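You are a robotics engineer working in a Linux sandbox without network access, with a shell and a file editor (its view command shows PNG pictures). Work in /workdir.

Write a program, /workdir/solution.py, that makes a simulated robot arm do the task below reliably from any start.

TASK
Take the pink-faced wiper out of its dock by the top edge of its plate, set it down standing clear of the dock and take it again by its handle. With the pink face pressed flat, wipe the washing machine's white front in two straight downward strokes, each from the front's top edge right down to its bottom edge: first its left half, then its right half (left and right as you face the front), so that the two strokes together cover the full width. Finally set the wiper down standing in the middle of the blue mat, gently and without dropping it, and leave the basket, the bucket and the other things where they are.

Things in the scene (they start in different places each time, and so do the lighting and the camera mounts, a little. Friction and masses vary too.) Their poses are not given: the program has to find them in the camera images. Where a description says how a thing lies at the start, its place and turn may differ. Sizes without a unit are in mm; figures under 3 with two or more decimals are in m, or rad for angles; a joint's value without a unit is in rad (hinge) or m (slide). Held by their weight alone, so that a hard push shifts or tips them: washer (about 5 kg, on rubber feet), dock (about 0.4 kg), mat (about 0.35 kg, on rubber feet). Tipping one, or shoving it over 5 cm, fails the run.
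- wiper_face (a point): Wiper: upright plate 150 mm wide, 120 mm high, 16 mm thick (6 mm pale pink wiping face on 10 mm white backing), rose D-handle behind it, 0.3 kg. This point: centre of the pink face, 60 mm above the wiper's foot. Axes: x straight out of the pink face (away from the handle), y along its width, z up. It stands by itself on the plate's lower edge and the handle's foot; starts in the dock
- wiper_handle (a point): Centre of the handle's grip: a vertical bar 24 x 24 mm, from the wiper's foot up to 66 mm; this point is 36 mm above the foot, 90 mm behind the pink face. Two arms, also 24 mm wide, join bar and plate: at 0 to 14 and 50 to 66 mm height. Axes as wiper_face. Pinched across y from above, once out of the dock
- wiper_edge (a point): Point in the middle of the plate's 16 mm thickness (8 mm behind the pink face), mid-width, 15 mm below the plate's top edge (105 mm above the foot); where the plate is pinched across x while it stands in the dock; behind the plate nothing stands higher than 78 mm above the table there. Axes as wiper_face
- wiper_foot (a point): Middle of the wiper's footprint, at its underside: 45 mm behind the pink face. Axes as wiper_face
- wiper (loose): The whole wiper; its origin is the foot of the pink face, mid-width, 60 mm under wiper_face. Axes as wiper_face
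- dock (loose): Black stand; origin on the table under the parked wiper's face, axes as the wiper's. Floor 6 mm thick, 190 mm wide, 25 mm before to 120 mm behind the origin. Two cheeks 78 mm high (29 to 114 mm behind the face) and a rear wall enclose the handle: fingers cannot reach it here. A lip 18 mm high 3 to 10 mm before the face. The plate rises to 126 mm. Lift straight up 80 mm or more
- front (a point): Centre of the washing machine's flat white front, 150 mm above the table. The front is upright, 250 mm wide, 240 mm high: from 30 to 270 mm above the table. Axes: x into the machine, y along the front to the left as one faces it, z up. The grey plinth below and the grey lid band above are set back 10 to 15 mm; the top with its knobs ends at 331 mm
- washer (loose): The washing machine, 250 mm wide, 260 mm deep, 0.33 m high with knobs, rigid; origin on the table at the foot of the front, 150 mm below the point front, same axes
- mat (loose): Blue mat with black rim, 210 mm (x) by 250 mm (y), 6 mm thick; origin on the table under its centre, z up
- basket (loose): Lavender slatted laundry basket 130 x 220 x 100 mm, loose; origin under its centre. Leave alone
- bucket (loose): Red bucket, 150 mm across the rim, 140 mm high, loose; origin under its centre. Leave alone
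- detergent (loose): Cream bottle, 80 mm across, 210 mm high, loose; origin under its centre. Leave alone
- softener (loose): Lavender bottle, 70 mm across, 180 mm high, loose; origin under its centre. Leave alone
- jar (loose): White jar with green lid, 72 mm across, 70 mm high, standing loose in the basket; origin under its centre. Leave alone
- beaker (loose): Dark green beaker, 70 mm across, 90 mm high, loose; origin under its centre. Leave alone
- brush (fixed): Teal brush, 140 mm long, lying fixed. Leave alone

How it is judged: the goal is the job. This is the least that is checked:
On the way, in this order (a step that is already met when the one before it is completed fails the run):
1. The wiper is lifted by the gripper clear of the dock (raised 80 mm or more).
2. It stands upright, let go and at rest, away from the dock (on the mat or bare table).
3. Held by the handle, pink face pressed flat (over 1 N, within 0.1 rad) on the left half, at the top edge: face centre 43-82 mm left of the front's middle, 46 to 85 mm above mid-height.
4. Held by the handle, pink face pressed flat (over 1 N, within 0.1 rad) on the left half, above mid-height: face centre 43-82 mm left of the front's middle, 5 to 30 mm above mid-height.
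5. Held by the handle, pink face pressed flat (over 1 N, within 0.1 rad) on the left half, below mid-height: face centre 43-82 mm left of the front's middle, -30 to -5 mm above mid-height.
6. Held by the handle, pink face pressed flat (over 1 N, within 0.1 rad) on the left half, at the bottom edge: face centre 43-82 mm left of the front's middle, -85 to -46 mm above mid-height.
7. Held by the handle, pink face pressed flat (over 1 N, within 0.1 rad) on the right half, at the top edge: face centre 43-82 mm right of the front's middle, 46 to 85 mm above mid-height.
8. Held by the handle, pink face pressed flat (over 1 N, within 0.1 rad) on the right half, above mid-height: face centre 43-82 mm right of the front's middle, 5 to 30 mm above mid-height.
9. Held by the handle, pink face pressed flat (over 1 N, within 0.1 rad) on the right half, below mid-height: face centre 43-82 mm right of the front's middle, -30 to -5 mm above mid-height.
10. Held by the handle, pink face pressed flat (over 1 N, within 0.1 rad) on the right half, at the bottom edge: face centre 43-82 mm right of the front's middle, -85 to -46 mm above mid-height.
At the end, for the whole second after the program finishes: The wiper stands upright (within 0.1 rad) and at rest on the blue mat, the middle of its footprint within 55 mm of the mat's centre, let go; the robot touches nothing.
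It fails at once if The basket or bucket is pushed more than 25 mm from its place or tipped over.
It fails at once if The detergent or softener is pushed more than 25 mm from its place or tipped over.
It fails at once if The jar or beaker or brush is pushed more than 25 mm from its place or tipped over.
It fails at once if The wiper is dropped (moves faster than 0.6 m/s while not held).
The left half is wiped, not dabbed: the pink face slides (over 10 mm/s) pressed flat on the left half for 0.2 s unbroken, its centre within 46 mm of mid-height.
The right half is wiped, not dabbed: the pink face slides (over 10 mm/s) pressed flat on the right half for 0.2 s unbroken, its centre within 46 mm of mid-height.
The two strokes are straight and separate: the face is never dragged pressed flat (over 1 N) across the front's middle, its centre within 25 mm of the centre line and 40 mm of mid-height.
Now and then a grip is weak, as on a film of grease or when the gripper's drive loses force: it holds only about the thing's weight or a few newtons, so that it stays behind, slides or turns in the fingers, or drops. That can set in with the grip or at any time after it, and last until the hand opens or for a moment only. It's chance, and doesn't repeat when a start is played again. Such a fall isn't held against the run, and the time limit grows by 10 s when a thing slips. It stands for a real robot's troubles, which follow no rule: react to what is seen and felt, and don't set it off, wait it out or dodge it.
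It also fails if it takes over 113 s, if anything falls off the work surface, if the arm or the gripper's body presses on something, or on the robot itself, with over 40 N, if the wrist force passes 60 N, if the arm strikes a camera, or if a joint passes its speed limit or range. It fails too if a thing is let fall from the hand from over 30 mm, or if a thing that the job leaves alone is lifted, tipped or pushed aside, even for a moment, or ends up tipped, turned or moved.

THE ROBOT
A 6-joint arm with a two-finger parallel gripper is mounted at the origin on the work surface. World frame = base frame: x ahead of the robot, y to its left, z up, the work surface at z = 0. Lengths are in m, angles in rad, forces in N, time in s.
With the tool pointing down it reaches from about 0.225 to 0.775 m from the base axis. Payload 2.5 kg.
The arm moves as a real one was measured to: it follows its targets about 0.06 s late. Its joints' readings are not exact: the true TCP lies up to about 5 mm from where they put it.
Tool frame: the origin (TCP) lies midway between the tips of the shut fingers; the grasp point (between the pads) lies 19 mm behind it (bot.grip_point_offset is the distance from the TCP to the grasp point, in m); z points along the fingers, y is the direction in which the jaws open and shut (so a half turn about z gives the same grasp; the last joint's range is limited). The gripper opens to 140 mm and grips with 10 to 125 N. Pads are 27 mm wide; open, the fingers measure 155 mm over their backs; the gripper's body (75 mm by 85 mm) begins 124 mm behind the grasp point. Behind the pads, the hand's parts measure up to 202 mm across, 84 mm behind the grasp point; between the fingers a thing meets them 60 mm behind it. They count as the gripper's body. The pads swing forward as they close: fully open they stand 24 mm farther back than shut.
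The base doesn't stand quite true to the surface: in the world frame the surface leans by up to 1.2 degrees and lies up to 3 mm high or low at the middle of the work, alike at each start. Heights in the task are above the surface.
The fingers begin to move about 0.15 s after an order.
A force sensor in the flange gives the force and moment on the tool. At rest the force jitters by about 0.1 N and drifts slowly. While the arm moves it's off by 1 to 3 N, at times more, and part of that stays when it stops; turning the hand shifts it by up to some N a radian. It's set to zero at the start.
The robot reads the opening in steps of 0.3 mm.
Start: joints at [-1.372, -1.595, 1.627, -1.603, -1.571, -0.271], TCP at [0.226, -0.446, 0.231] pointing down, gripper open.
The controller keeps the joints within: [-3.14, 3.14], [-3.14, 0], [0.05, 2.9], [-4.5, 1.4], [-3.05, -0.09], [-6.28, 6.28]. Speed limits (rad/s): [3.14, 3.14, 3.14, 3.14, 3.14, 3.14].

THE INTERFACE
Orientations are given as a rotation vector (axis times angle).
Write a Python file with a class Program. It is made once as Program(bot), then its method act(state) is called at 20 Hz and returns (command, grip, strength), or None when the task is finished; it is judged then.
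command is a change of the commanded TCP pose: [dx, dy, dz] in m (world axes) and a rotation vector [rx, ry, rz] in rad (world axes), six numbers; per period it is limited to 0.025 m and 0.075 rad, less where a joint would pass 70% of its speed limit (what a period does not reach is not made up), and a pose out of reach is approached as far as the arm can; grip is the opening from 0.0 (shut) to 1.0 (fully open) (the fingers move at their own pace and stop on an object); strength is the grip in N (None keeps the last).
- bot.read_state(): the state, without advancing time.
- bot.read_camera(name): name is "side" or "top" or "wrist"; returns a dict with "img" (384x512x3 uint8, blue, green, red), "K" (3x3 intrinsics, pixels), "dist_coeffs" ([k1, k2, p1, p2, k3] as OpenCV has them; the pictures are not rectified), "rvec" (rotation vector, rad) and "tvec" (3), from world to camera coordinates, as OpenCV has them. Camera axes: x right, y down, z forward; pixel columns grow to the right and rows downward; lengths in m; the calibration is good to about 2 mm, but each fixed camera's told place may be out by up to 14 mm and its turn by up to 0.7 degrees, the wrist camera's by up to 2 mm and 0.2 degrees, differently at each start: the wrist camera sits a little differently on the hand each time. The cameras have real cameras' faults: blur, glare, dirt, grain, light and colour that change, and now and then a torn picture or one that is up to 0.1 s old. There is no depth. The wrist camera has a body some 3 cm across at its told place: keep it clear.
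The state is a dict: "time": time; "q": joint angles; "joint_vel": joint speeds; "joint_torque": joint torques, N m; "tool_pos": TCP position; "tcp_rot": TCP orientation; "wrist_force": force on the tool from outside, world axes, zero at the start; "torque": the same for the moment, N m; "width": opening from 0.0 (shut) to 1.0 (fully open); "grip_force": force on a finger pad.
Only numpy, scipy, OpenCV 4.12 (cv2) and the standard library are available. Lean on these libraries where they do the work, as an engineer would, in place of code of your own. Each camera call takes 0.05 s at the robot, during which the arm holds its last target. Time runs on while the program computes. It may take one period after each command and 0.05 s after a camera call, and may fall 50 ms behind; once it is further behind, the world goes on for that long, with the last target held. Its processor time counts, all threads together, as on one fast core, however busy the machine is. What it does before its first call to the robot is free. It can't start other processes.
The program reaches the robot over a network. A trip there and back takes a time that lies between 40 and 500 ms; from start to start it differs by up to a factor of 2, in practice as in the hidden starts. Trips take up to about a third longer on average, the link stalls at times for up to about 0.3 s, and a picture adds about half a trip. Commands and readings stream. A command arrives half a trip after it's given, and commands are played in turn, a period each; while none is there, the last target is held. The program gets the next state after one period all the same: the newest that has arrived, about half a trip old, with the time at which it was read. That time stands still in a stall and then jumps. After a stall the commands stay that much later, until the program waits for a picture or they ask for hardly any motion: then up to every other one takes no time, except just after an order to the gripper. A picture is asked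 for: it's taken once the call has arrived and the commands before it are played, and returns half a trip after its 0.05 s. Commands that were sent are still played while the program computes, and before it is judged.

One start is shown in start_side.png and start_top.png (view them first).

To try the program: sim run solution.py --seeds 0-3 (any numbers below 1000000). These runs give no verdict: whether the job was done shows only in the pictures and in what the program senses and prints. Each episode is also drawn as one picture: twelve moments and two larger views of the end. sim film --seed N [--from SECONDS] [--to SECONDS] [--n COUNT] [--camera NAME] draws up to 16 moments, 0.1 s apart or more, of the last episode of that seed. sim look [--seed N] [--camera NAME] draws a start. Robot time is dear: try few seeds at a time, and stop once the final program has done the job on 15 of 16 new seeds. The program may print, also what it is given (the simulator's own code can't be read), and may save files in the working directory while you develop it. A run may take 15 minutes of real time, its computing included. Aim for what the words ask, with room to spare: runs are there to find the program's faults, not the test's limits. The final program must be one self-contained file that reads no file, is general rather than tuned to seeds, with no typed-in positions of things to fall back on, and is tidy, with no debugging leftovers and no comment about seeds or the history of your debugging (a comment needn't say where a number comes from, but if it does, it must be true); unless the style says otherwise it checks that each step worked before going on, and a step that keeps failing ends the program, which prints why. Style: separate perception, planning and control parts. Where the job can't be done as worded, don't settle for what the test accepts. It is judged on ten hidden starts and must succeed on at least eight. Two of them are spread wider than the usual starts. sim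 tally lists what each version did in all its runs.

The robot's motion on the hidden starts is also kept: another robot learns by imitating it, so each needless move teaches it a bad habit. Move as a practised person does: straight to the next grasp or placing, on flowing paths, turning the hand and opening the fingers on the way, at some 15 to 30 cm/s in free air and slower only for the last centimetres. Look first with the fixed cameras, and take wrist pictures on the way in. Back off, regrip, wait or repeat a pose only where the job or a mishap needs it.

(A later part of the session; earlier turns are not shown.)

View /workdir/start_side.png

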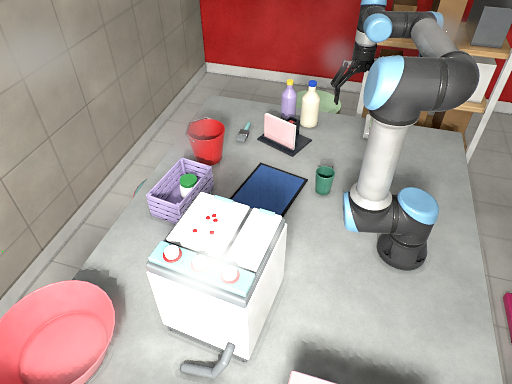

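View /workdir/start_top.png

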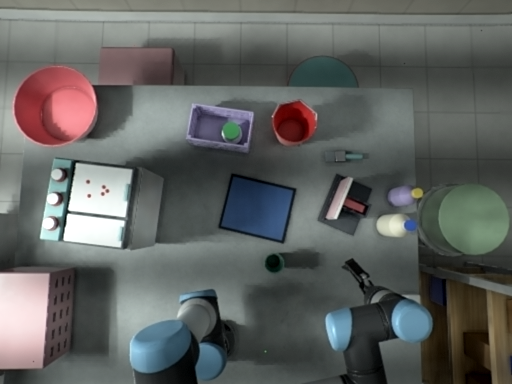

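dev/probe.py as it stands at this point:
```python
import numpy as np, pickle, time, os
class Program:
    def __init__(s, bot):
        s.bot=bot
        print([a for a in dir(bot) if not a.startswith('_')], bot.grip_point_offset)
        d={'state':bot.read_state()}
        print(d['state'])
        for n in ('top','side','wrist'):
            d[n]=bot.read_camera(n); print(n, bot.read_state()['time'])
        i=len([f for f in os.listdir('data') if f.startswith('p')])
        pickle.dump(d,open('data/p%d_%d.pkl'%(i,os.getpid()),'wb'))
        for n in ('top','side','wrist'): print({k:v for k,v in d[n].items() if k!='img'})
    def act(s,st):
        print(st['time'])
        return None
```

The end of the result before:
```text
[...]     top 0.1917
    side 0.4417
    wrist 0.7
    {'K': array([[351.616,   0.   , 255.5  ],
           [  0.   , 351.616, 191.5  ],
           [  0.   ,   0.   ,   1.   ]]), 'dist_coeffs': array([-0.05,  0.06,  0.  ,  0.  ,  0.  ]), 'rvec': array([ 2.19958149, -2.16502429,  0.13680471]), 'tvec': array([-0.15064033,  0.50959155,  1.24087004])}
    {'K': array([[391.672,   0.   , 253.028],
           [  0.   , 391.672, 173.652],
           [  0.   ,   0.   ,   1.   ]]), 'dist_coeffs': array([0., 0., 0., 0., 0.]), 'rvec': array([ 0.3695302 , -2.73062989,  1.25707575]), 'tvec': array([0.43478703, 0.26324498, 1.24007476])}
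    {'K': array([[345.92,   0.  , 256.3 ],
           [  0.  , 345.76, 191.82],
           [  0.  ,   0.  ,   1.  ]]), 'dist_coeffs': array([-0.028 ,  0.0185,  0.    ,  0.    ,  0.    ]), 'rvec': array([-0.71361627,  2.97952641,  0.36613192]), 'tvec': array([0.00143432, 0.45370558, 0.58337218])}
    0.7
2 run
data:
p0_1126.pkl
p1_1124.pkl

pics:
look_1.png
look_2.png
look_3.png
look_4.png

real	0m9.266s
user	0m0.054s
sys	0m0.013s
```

```bash
cd /workdir; mv data/p0_* data/s0.pkl; mv data/p1_* data/s1.pkl; cat > dev/probe.py <<'E'
import numpy as np, pickle, os
class Program:
    def __init__(s, bot):
        d={'state':bot.read_state()}
        for n in ('top','side','wrist'):
            d[n]=bot.read_camera(n)
        f='data/p%d.pkl'%os.getpid()
        pickle.dump(d,open(f,'wb')); print('FILE',f, bot.read_state()['time'])
    def act(s,st):
        return None
E
sim run dev/probe.py --seeds 2-13 > dev/out.txt; awk '/^seed/{s=$2; sub(":","",s)} /FILE/{print "mv",$2,"data/s" s ".pkl"; print "echo",s,$3}' dev/out.txt | sh; ls data
cat > dev/mont.py <<'E'
import pickle,cv2,numpy as np,sys
cam=sys.argv[1]; ims=[pickle.load(open(f'data/s{i}.pkl','rb'))[cam]['img'] for i in range(12)]
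cv2.imwrite(f'pics/m_{cam}.png',np.vstack([np.hstack(ims[r*3:r*3+3]) for r in range(4)]))
E
for c in top side wrist; do python3 dev/mont.py $c; done
```

View /workdir/pics/m_top.png

View /workdir/pics/m_side.png

View /workdir/pics/m_wrist.png

```text
2 1.0667
3 0.9083
4 0.8833
5 0.7917
6 0.95
7 1.0917
8 0.7833
9 1.1167
10 0.7667
11 0.825
12 1.0417
13 0.9667
s0.pkl
s1.pkl
s10.pkl
s11.pkl
s12.pkl
s13.pkl
s2.pkl
s3.pkl
s4.pkl
s5.pkl
s6.pkl
s7.pkl
s8.pkl
s9.pkl
```

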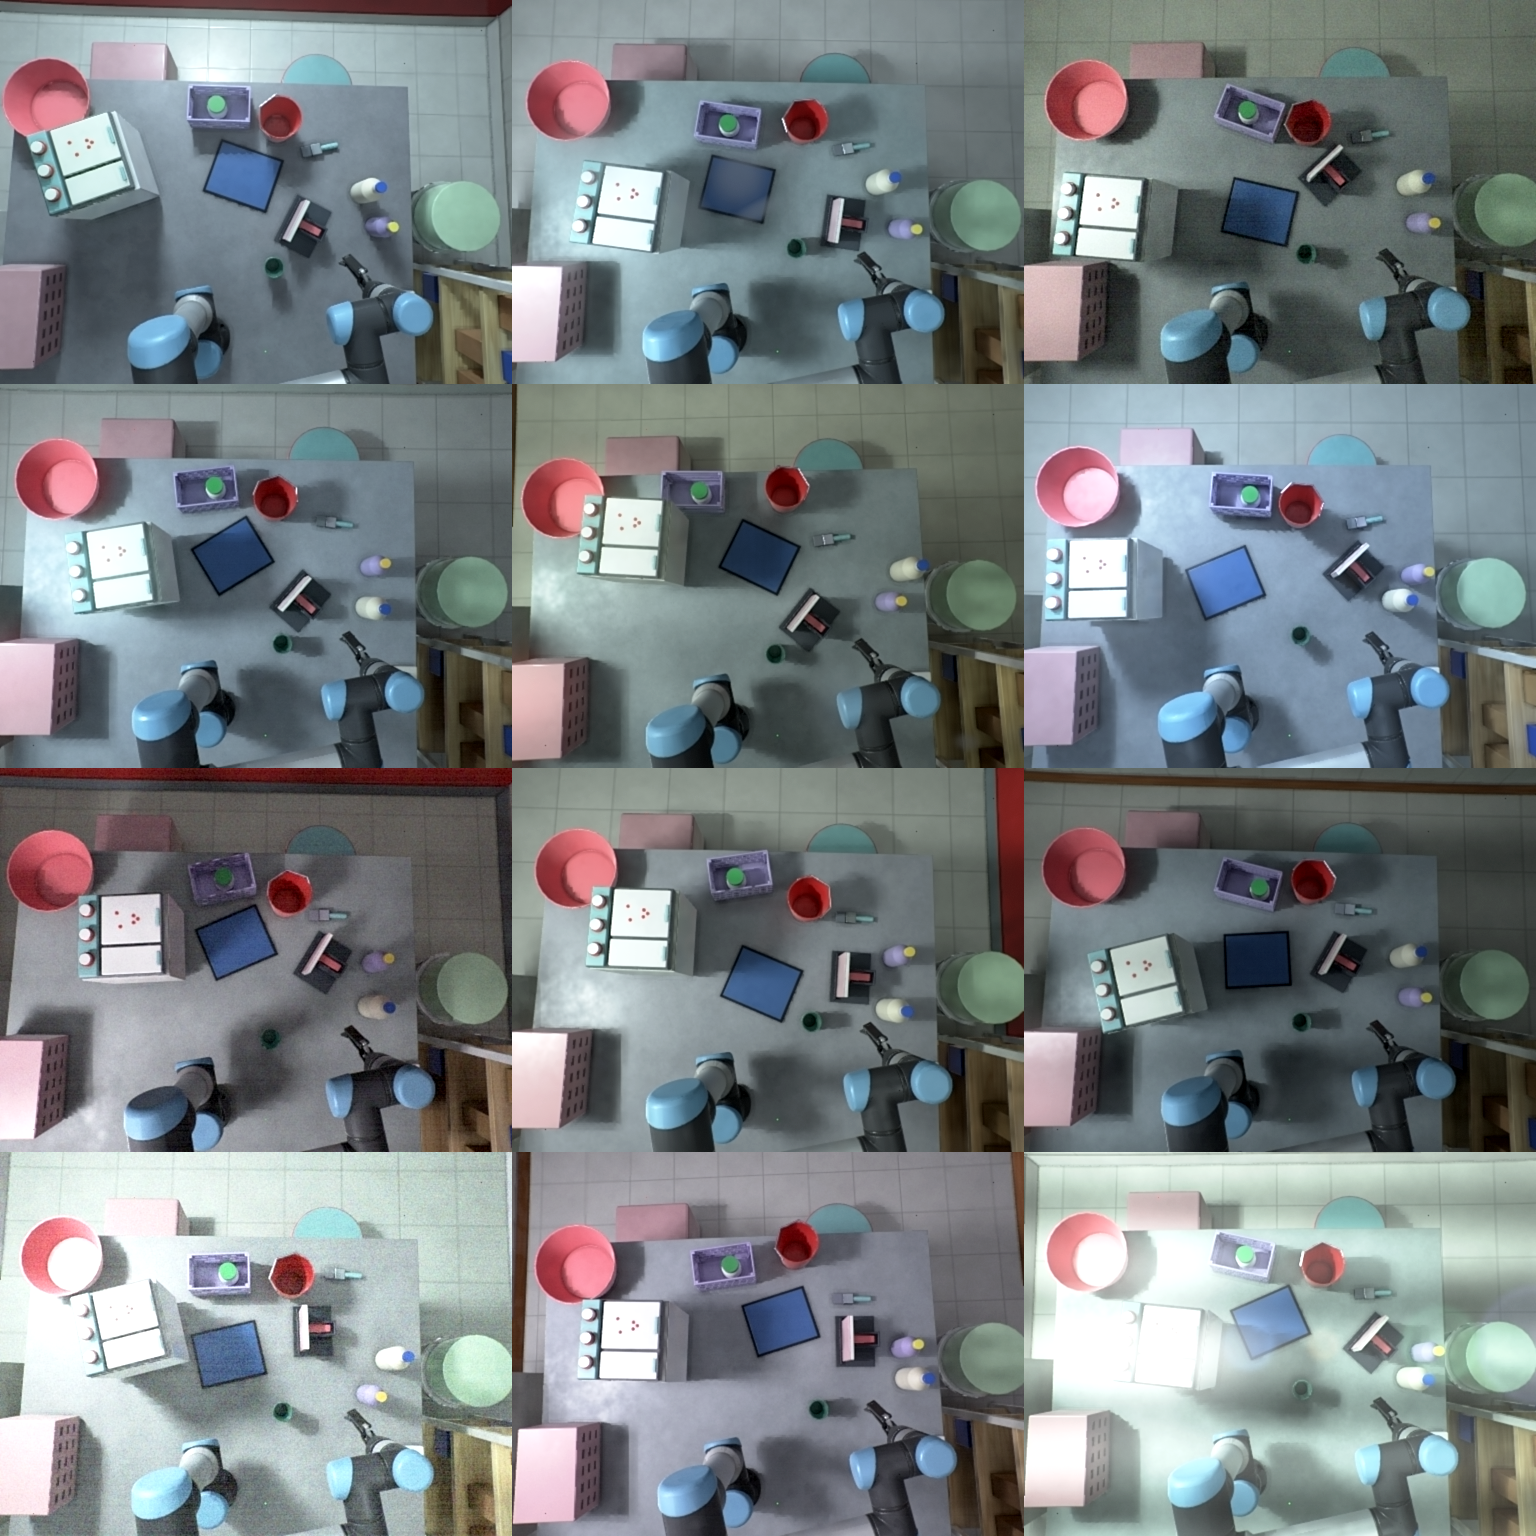

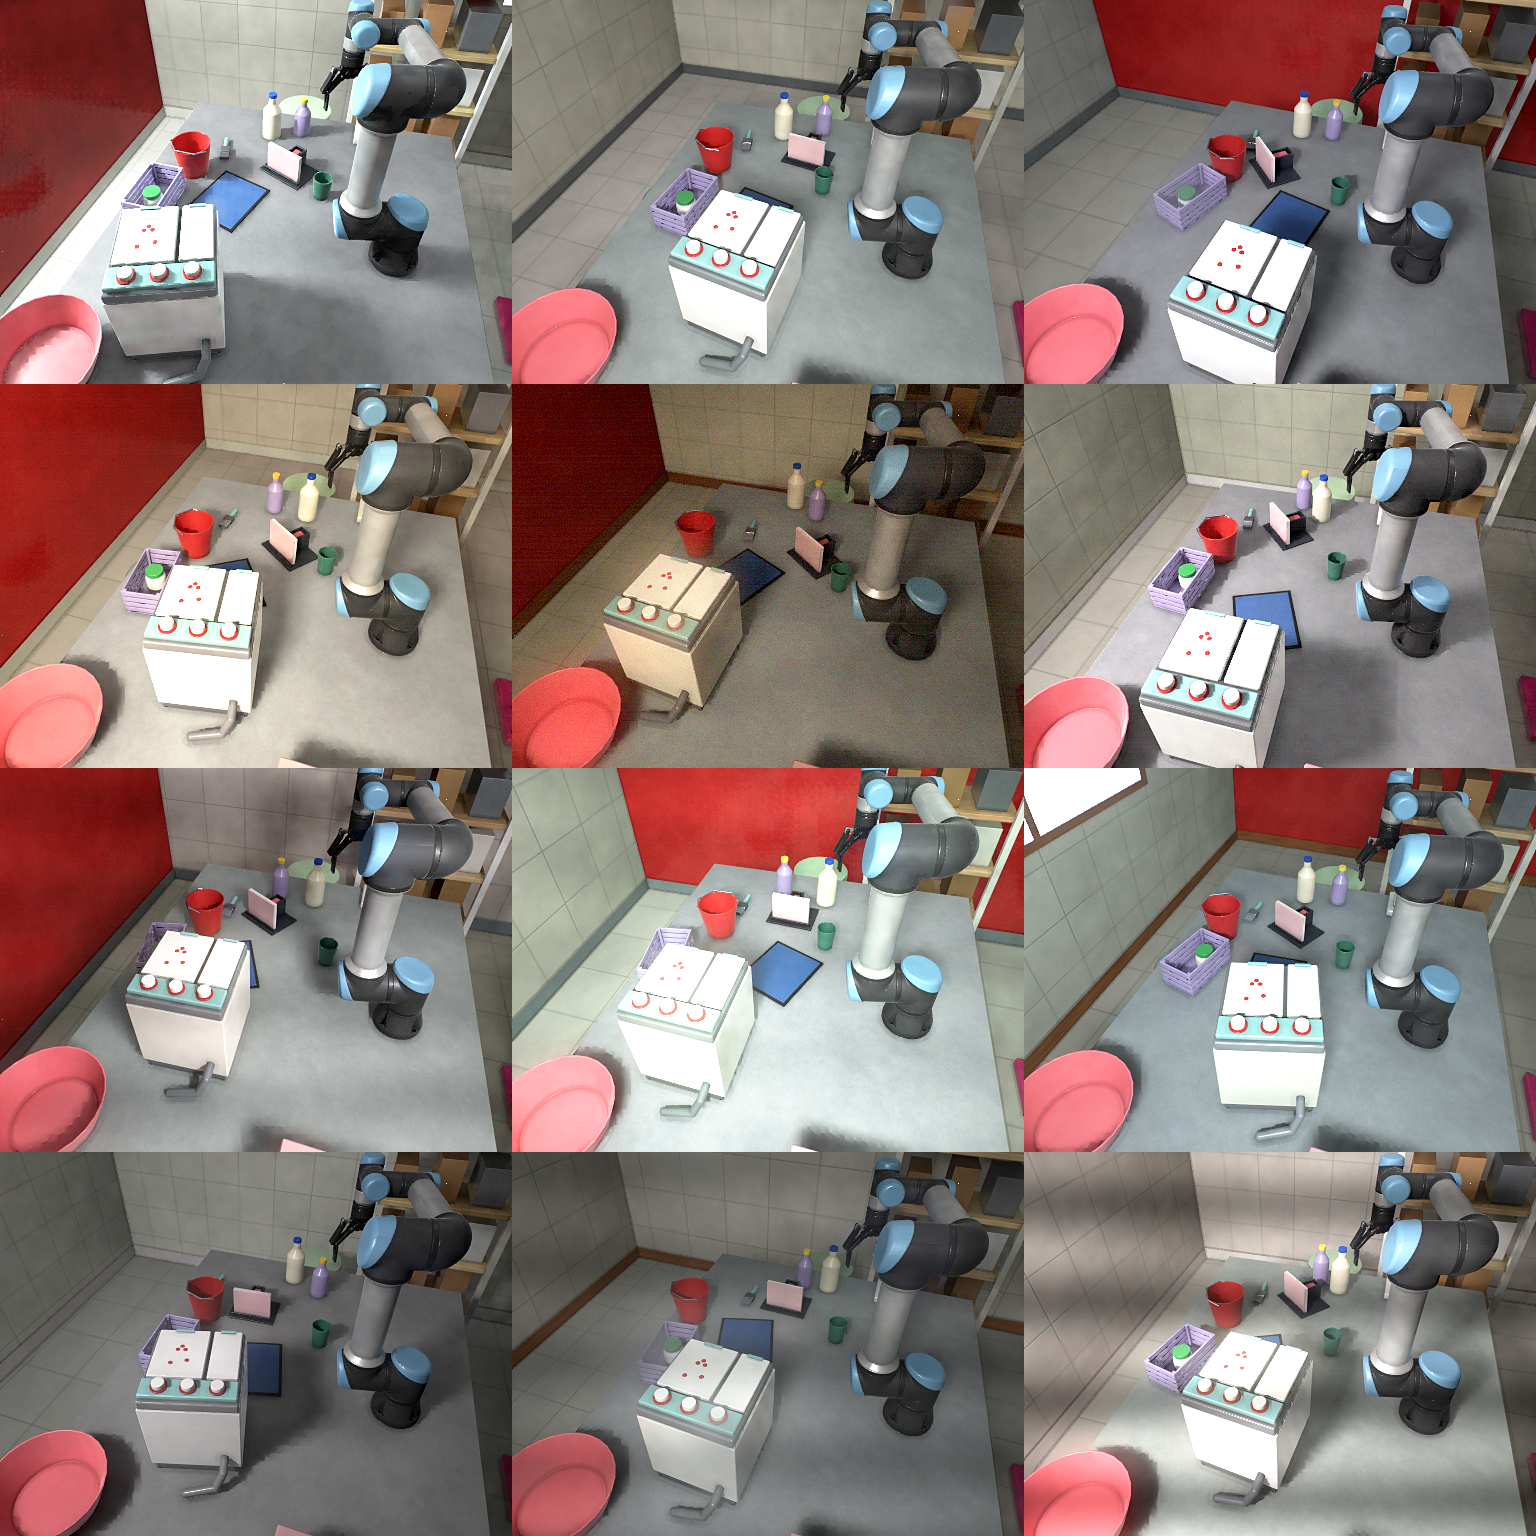

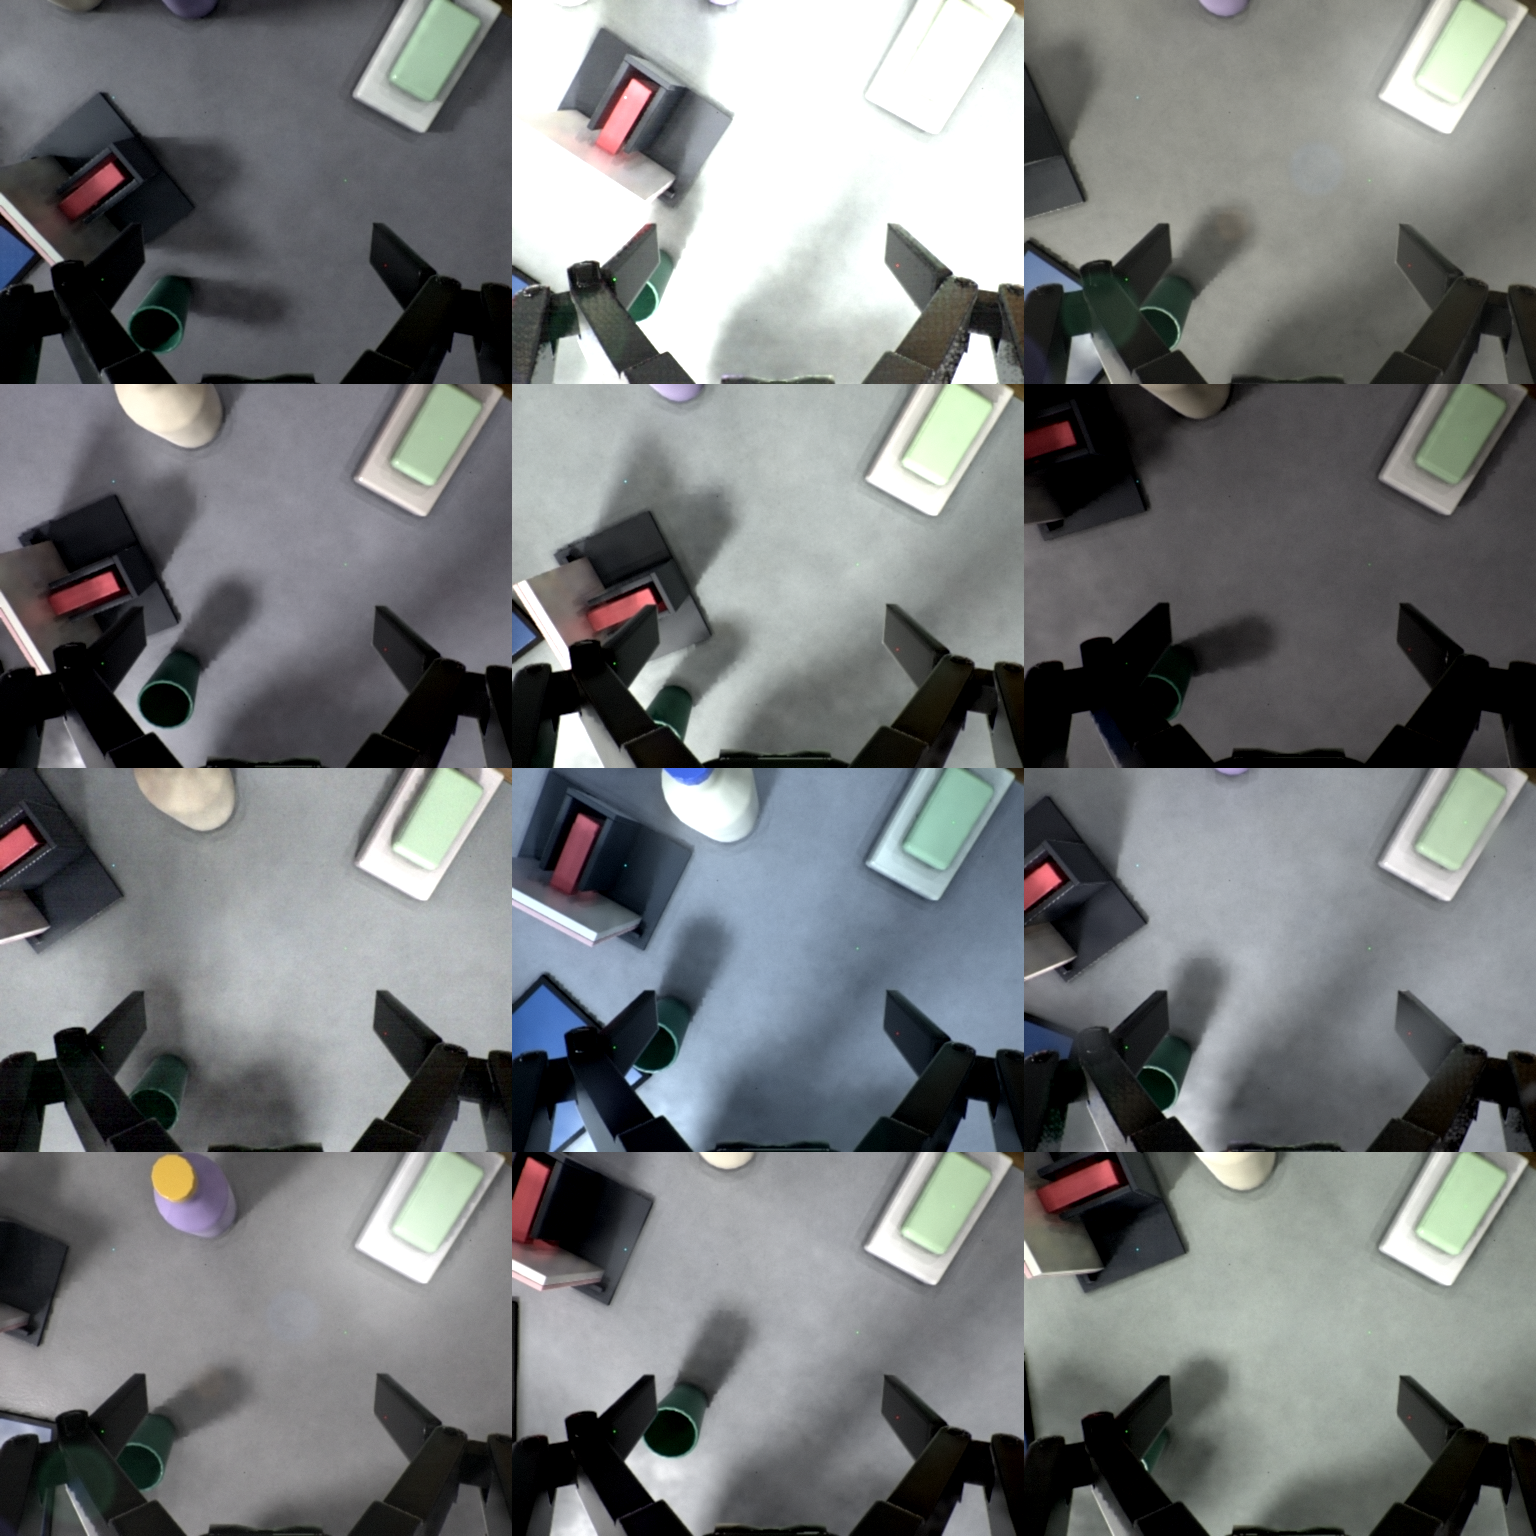

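```bash
cd /workdir; cat > dev/geo.py <<'E'
import pickle,cv2,numpy as np
from scipy.spatial.transform import Rotation as Ro
np.set_printoptions(precision=4,suppress=True)
def fk(q,d6=0.0996,P=(0.1625,-0.425,-0.3922,0.1333,0.0997)):
    d=[P[0],0,0,P[3],P[4],d6];a=[0,P[1],P[2],0,0,0];al=[np.pi/2,0,0,np.pi/2,-np.pi/2,0]
    T=np.eye(4);out=[]
    for i in range(6):
        c,s,ca,sa=np.cos(q[i]),np.sin(q[i]),np.cos(al[i]),np.sin(al[i])
        T=T@np.array([[c,-s*ca,s*sa,a[i]*c],[s,c*ca,-c*sa,a[i]*s],[0,sa,ca,d[i]],[0,0,0,1]]);out.append(T)
    return out
for i in range(4):
    d=pickle.load(open(f'data/s{i}.pkl','rb'));st=d['state']
    Rt=Ro.from_rotvec(st['tcp_rot']).as_matrix()
    for n in ('top','side','wrist'):
        c=d[n];R=cv2.Rodrigues(c['rvec'])[0];p=-R.T@c['tvec']
        print(i,n,p,R[2])
    print(' cam in tool',Rt.T@(p-st['tool_pos']));print(Rt.T@R.T)
print(Rt,st['tool_pos'])
for T in fk(st['q']):print(T[:3,3])
print(T)
ims=[]
for i in (1,3,8,10):
    d=pickle.load(open(f'data/s{i}.pkl','rb'))
    ims.append(cv2.resize(d['top']['img'][100:290,30:230],None,fx=4,fy=4,interpolation=cv2.INTER_CUBIC))
cv2.imwrite('pics/z.png',np.vstack([np.hstack(ims[:2]),np.hstack(ims[2:])]))
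ims=[]
for i in (1,3,8,10):
    d=pickle.load(open(f'data/s{i}.pkl','rb'))
    ims.append(cv2.resize(d['side']['img'][160:384,120:320],None,fx=4,fy=4,interpolation=cv2.INTER_CUBIC))
cv2.imwrite('pics/z2.png',np.vstack([np.hstack(ims[:2]),np.hstack(ims[2:])]))
E
python3 dev/geo.py
```

View /workdir/pics/z.png

View /workdir/pics/z2.png

```text
0 top [ 0.3856 -0.111   1.2888] [ 0.0996 -0.0249 -0.9947]
0 side [0.2134 0.8587 1.0066] [ 0.2025 -0.7323 -0.6502]
0 wrist [ 0.2643 -0.5178  0.4563] [-0.1089  0.216  -0.9703]
 cam in tool [ 0.0814 -0.0012 -0.2251]
[[ 0.0003 -0.9703 -0.2419]
 [ 1.      0.0004 -0.0007]
 [ 0.0008 -0.2419  0.9703]]
1 top [ 0.396  -0.1345  1.3135] [ 0.0956 -0.0058 -0.9954]
1 side [0.1967 0.8622 1.0097] [ 0.2232 -0.7209 -0.6561]
1 wrist [ 0.2643 -0.5178  0.4563] [-0.1089  0.216  -0.9703]
 cam in tool [ 0.0814 -0.0012 -0.2251]
[[ 0.0003 -0.9703 -0.2419]
 [ 1.      0.0004 -0.0007]
 [ 0.0008 -0.2419  0.9703]]
2 top [ 0.3904 -0.1434  1.2993] [ 0.0963  0.024  -0.9951]
2 side [0.2006 0.8746 1.0159] [ 0.2309 -0.7249 -0.6491]
2 wrist [ 0.2643 -0.5178  0.4563] [-0.1089  0.216  -0.9703]
 cam in tool [ 0.0814 -0.0012 -0.2251]
[[ 0.0003 -0.9703 -0.2419]
 [ 1.      0.0004 -0.0007]
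 [ 0.0008 -0.2419  0.9703]]
3 top [ 0.4182 -0.1462  1.3306] [ 0.0574 -0.0063 -0.9983]
3 side [0.214  0.8803 1.0062] [ 0.2091 -0.7267 -0.6544]
3 wrist [ 0.2643 -0.5178  0.4563] [-0.1089  0.216  -0.9703]
 cam in tool [ 0.0814 -0.0012 -0.2251]
[[ 0.0003 -0.9703 -0.2419]
 [ 1.      0.0004 -0.0007]
 [ 0.0008 -0.2419  0.9703]]
[[ 0.4527 -0.8917  0.    ]
 [-0.8917 -0.4527 -0.    ]
 [ 0.     -0.     -1.    ]] [ 0.2264 -0.4458  0.2312]
[0.     0.     0.1625]
[ 0.002  -0.0099  0.5874]
[-0.0753  0.3744  0.5746]
[-0.206   0.3481  0.5746]
[-0.2257  0.4459  0.5746]
[-0.2257  0.4459  0.475 ]
[[ 0.8917  0.4527 -0.     -0.2257]
 [ 0.4527 -0.8917  0.      0.4459]
 [-0.     -0.     -1.      0.475 ]
 [ 0.      0.      0.      1.    ]]
```

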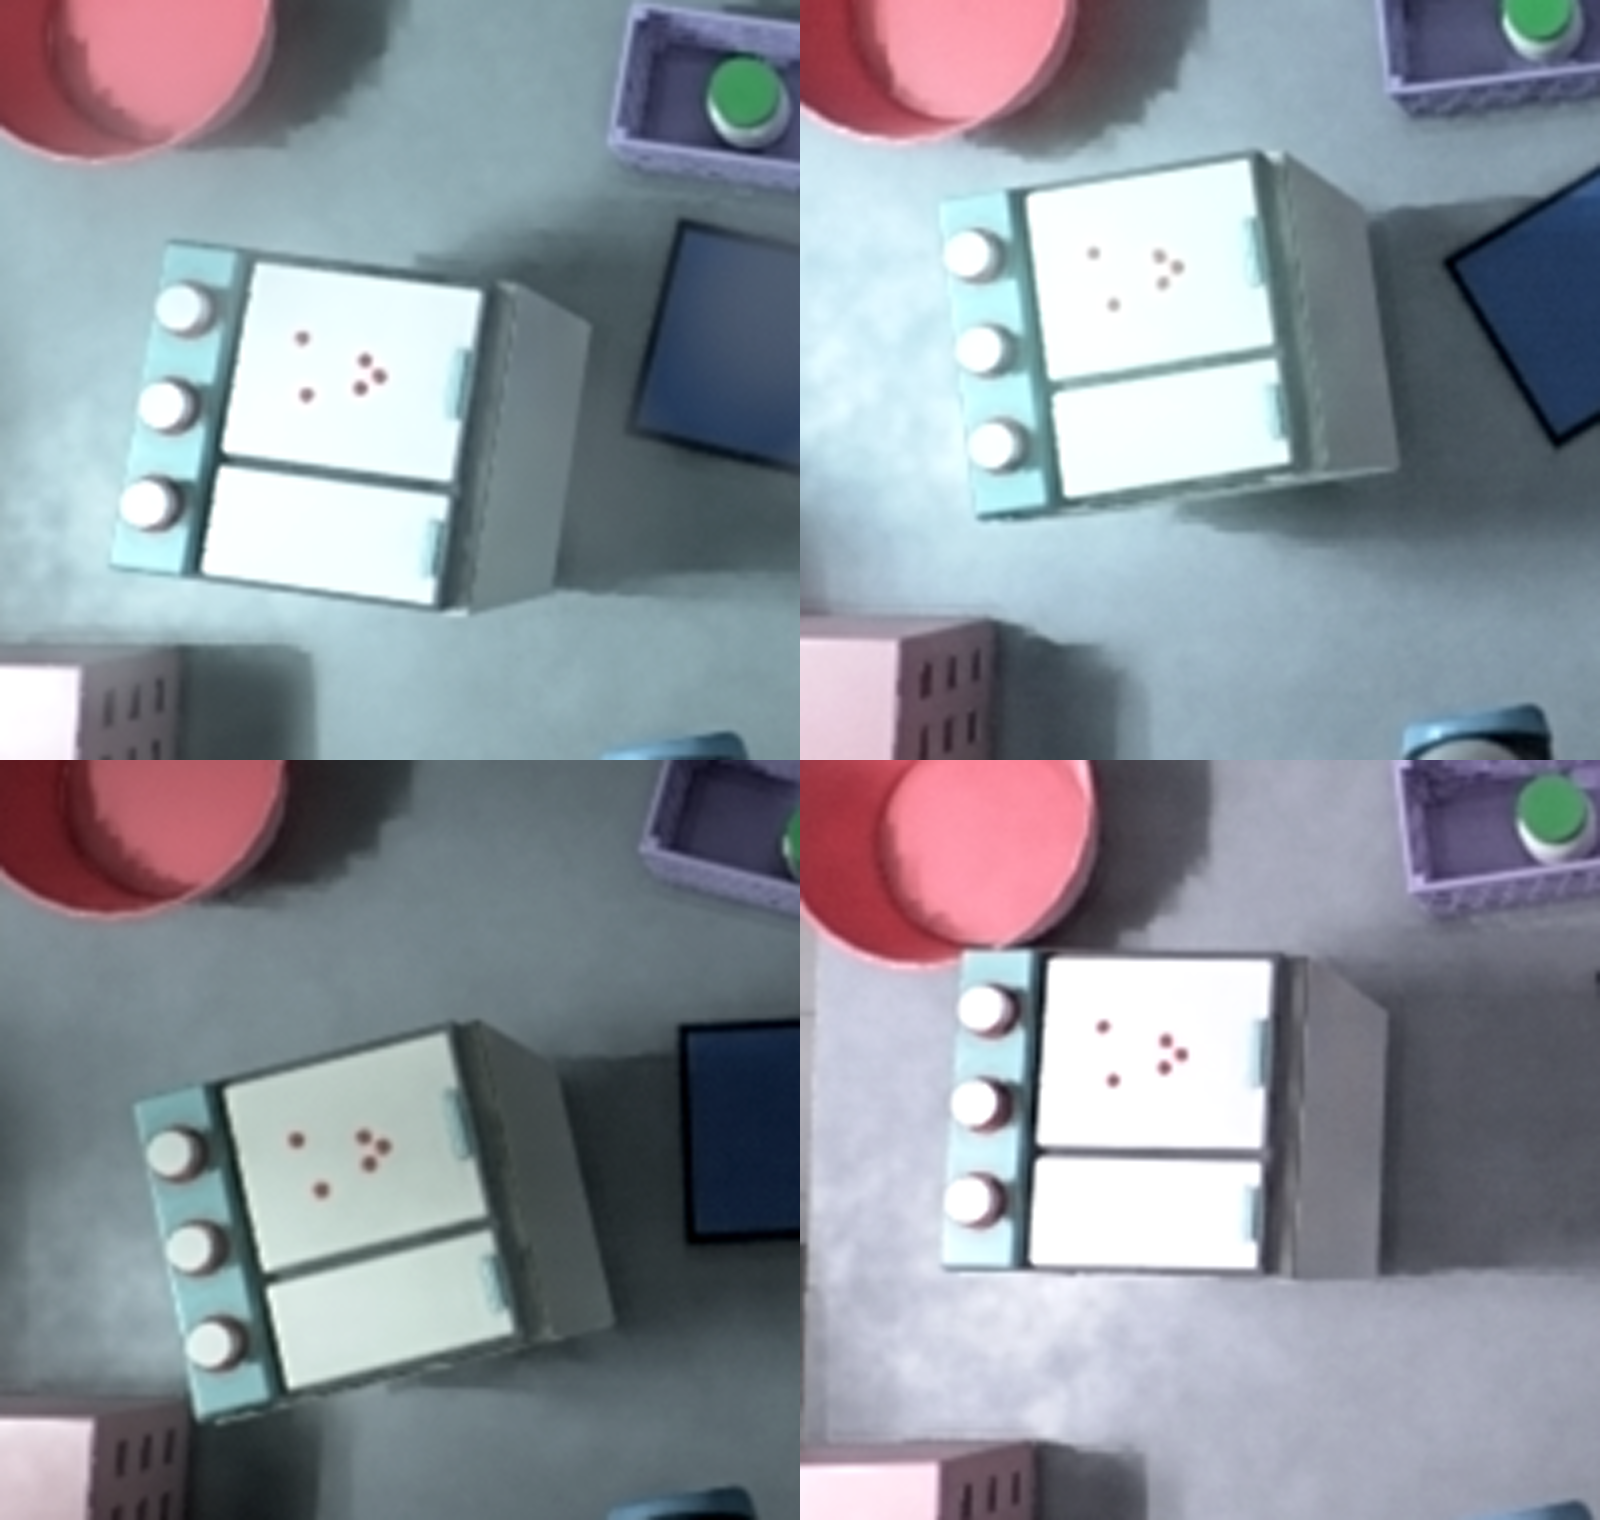

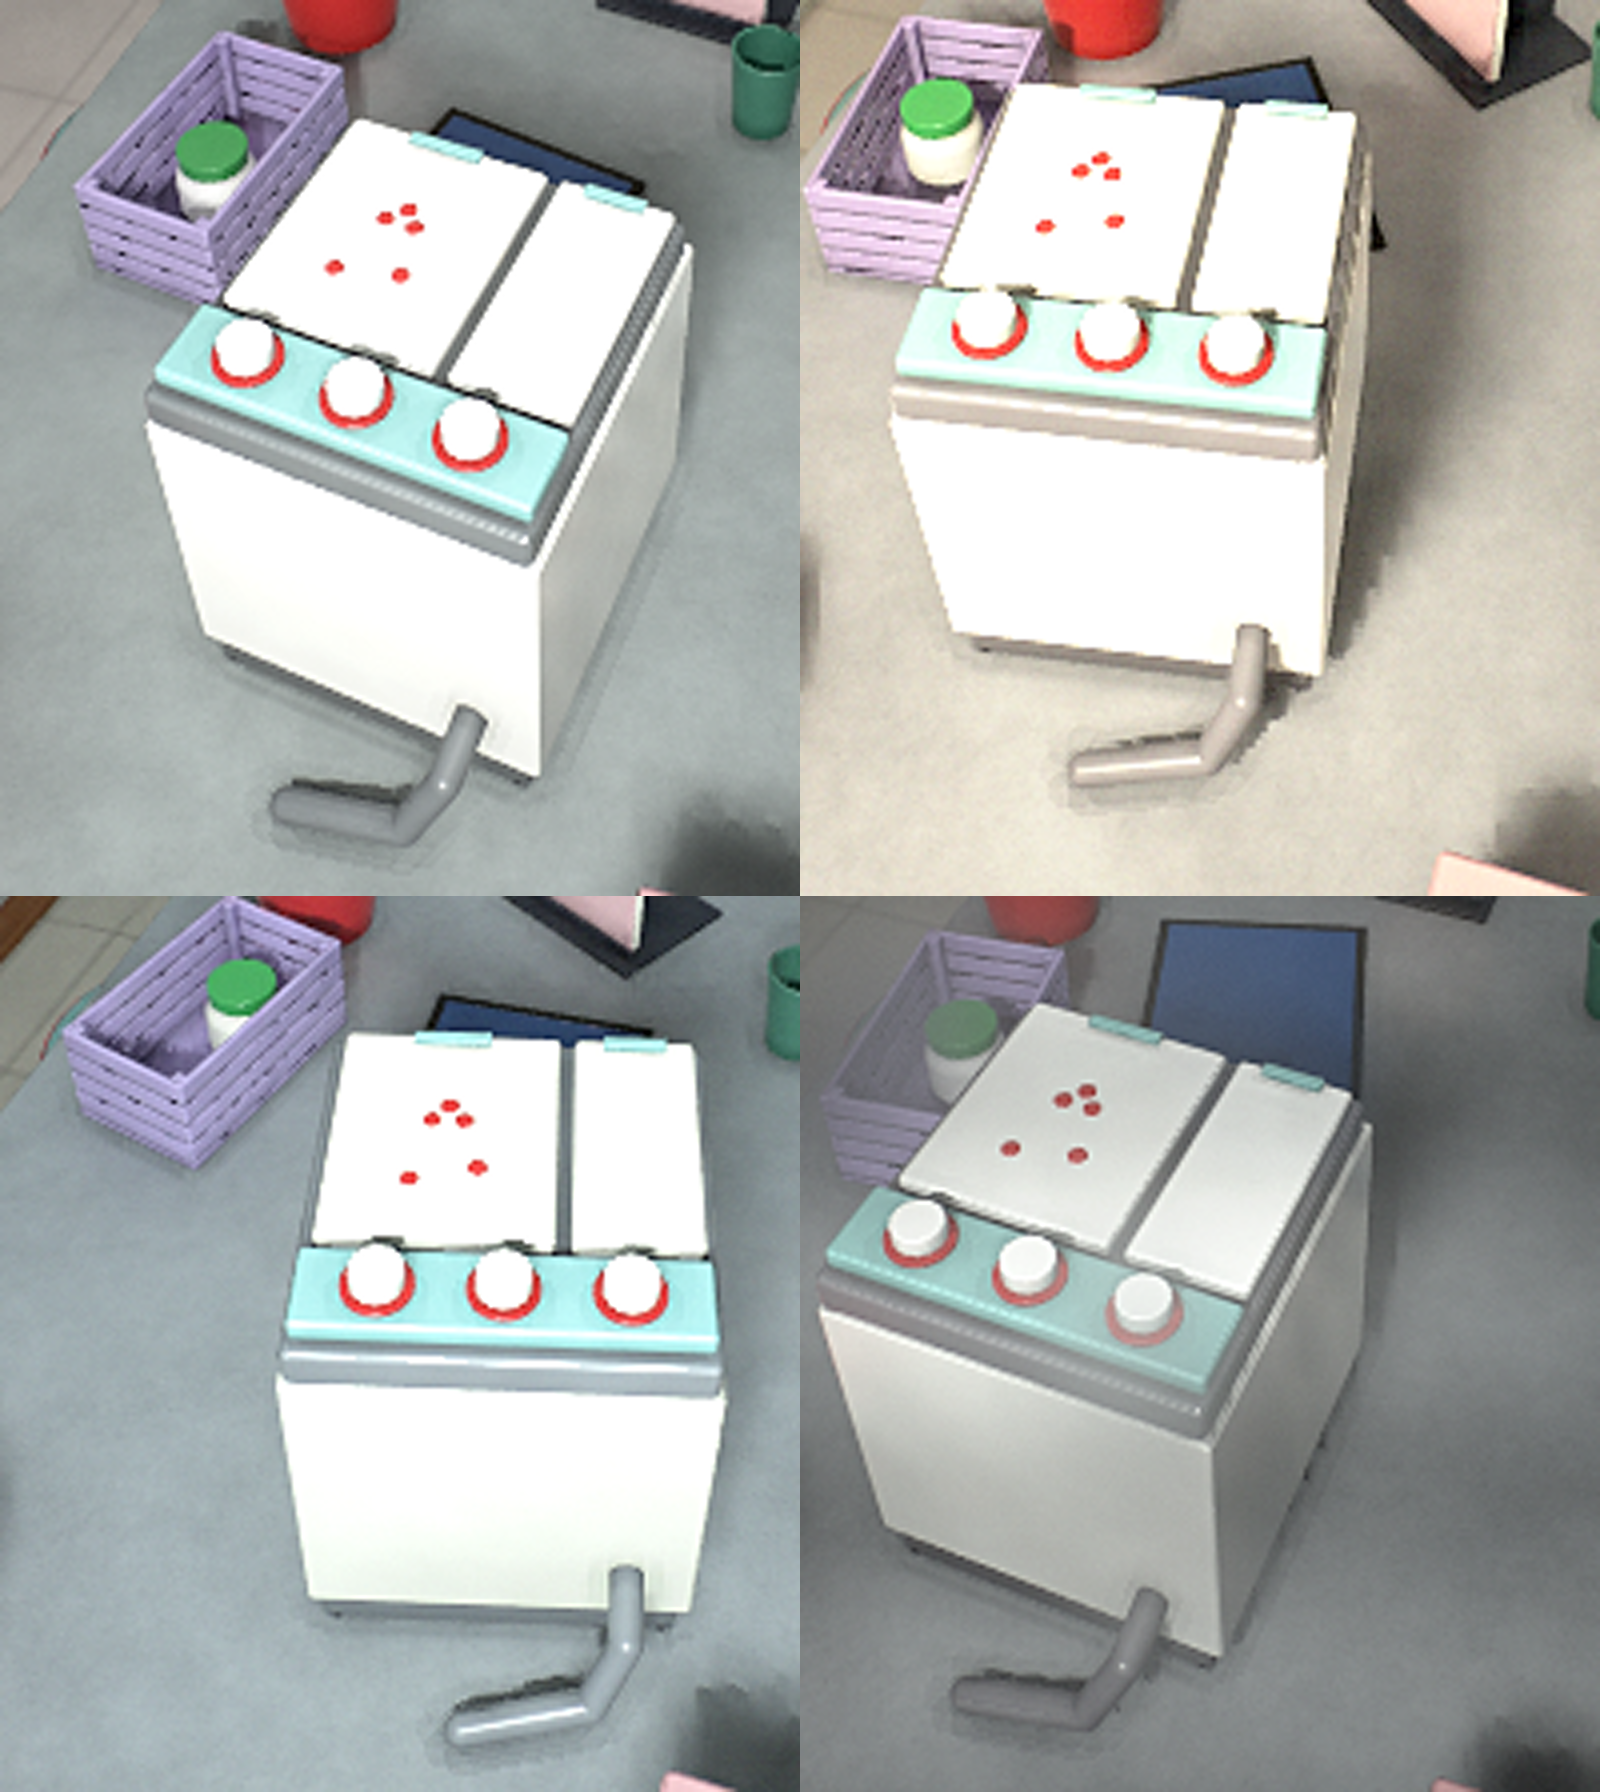

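```bash
cd /workdir; cat > dev/meas.py <<'E'
import pickle,cv2,numpy as np
np.set_printoptions(precision=4,suppress=True)
d=pickle.load(open('data/s10.pkl','rb'))
def ray(c,uv):
    n=cv2.undistortPoints(np.array([[uv]],float),c['K'],c['dist_coeffs'])[0,0]
    R=cv2.Rodrigues(c['rvec'])[0];return -R.T@c['tvec'],R.T@np.r_[n,1]
T=lambda u,v:ray(d['top'],((u-800+.5)/4-.5+30,(v-760+.5)/4-.5+100))
S=lambda u,v:ray(d['side'],((u-800+.5)/4-.5+120,(v-896+.5)/4-.5+160))
def at(r,z):return r[0]+r[1]*(z-r[0][2])/r[1][2]
a,b=at(T(1307,958),.27),at(T(1296,1275),.27);print(a,b,np.linalg.norm(a-b),at(T(1389,1012),.03),at(T(1379,1275),.03))
def tri(r,s):
    k=np.linalg.lstsq(np.c_[r[1],-s[1]],s[0]-r[0],rcond=None)[0];return r[0]+k[0]*r[1],s[0]+k[1]*s[1]
o=(a+b)/2;ey=(b-a)/np.linalg.norm(b-a);ex=np.array([ey[1],-ey[0],0]);o[2]=0
L=lambda p:np.array([ex@(p-o),ey@(p-o),p[2]])
for n,t,s in [('lid',(1047,957),(897,1183)),('lid',(1275,960),(1040,1003)),('lid',(1263,1149),(1226,1055)),('lid',(1037,1145),(1110,1250)),('sl',(1035,1158),(1124,1255)),('sl',(1262,1162),(1240,1062)),('sl',(1257,1268),(1352,1090)),('sl',(1030,1264),(1247,1296)),('teal',(963,950),(828,1245)),('teal',(1035,952),(880,1188)),('teal',(1020,1267),(1245,1305)),('teal',(943,1265),(1205,1375)),('knob',(985,1010),(915,1220)),('knob',(977,1105),(1026,1258)),('knob',(970,1202),(1142,1295)),('fronttop',(1296,1275),(1372,1125))]:
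    p,q=tri(T(*t),S(*s));print(n,L(p),L(q), L(at(T(*t),{'lid':.302,'sl':.302,'teal':.312,'knob':.331,'fronttop':.27}[n])))
print(L(at(S(820,1305),.27)),L(at(S(1213,1443),.27)),L(at(S(1372,1125),.27)),L(at(S(1222,1655),.03)),L(at(S(885,1530),.03)))
ims=[cv2.resize(pickle.load(open(f'data/s{i}.pkl','rb'))['wrist']['img'][0:280,0:230],None,fx=3.4,fy=3.4,interpolation=cv2.INTER_CUBIC) for i in (1,7)]
cv2.imwrite('pics/z.png',np.hstack(ims))
E
python3 dev/meas.py
```

View /workdir/pics/z.png

```text
[0.6317 0.1811 0.27  ] [0.3912 0.1901 0.27  ] 0.24070955909013658 [0.6337 0.1789 0.03  ] [0.39   0.1904 0.03  ]
lid [ 0.1936 -0.1174  0.2896] [ 0.1945 -0.12    0.2907] [ 0.1872 -0.1146  0.302 ]
lid [ 0.0185 -0.1148  0.2882] [ 0.0199 -0.1193  0.2897] [ 0.0137 -0.1118  0.302 ]
lid [0.0208 0.0279 0.292 ] [0.023  0.0197 0.2934] [0.0173 0.0287 0.302 ]
lid [0.1929 0.0255 0.2908] [0.194  0.0216 0.2917] [0.1871 0.0264 0.302 ]
sl [0.1935 0.0353 0.2914] [0.1948 0.031  0.2924] [0.1881 0.0361 0.302 ]
sl [0.0218 0.0374 0.2902] [0.0238 0.03   0.2915] [0.0177 0.0382 0.302 ]
sl [0.0215 0.1153 0.2937] [0.0234 0.1076 0.2943] [0.0186 0.1153 0.302 ]
sl [0.1935 0.1138 0.2909] [0.1951 0.1076 0.2917] [0.1877 0.1138 0.302 ]
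teal [ 0.254  -0.121   0.2986] [ 0.2553 -0.1247  0.3003] [ 0.2462 -0.1179  0.312 ]
teal [ 0.202  -0.1208  0.2917] [ 0.2036 -0.1254  0.2936] [ 0.1914 -0.1162  0.312 ]
teal [0.2003 0.1161 0.2921] [0.202  0.1094 0.293 ] [0.1898 0.116  0.312 ]
teal [0.2548 0.1151 0.299 ] [0.2562 0.1096 0.2998] [0.2472 0.115  0.312 ]
knob [ 0.2277 -0.073   0.3104] [ 0.2304 -0.0811  0.3135] [ 0.2161 -0.0692  0.331 ]
knob [ 0.229  -0.0021  0.3114] [ 0.2313 -0.0096  0.3135] [0.2179 0.0002 0.331 ]
knob [0.2291 0.0692 0.313 ] [0.2313 0.0615 0.3146] [0.219 0.07  0.331]
fronttop [0.0065 0.1205 0.2497] [0.0073 0.1172 0.25  ] [0.     0.1204 0.27  ]
[ 0.275  -0.1233  0.27  ] [0.2749 0.1215 0.27  ] [0.0255 0.1228 0.27  ] [0.2744 0.12   0.03  ] [ 0.2781 -0.1239  0.03  ]
```

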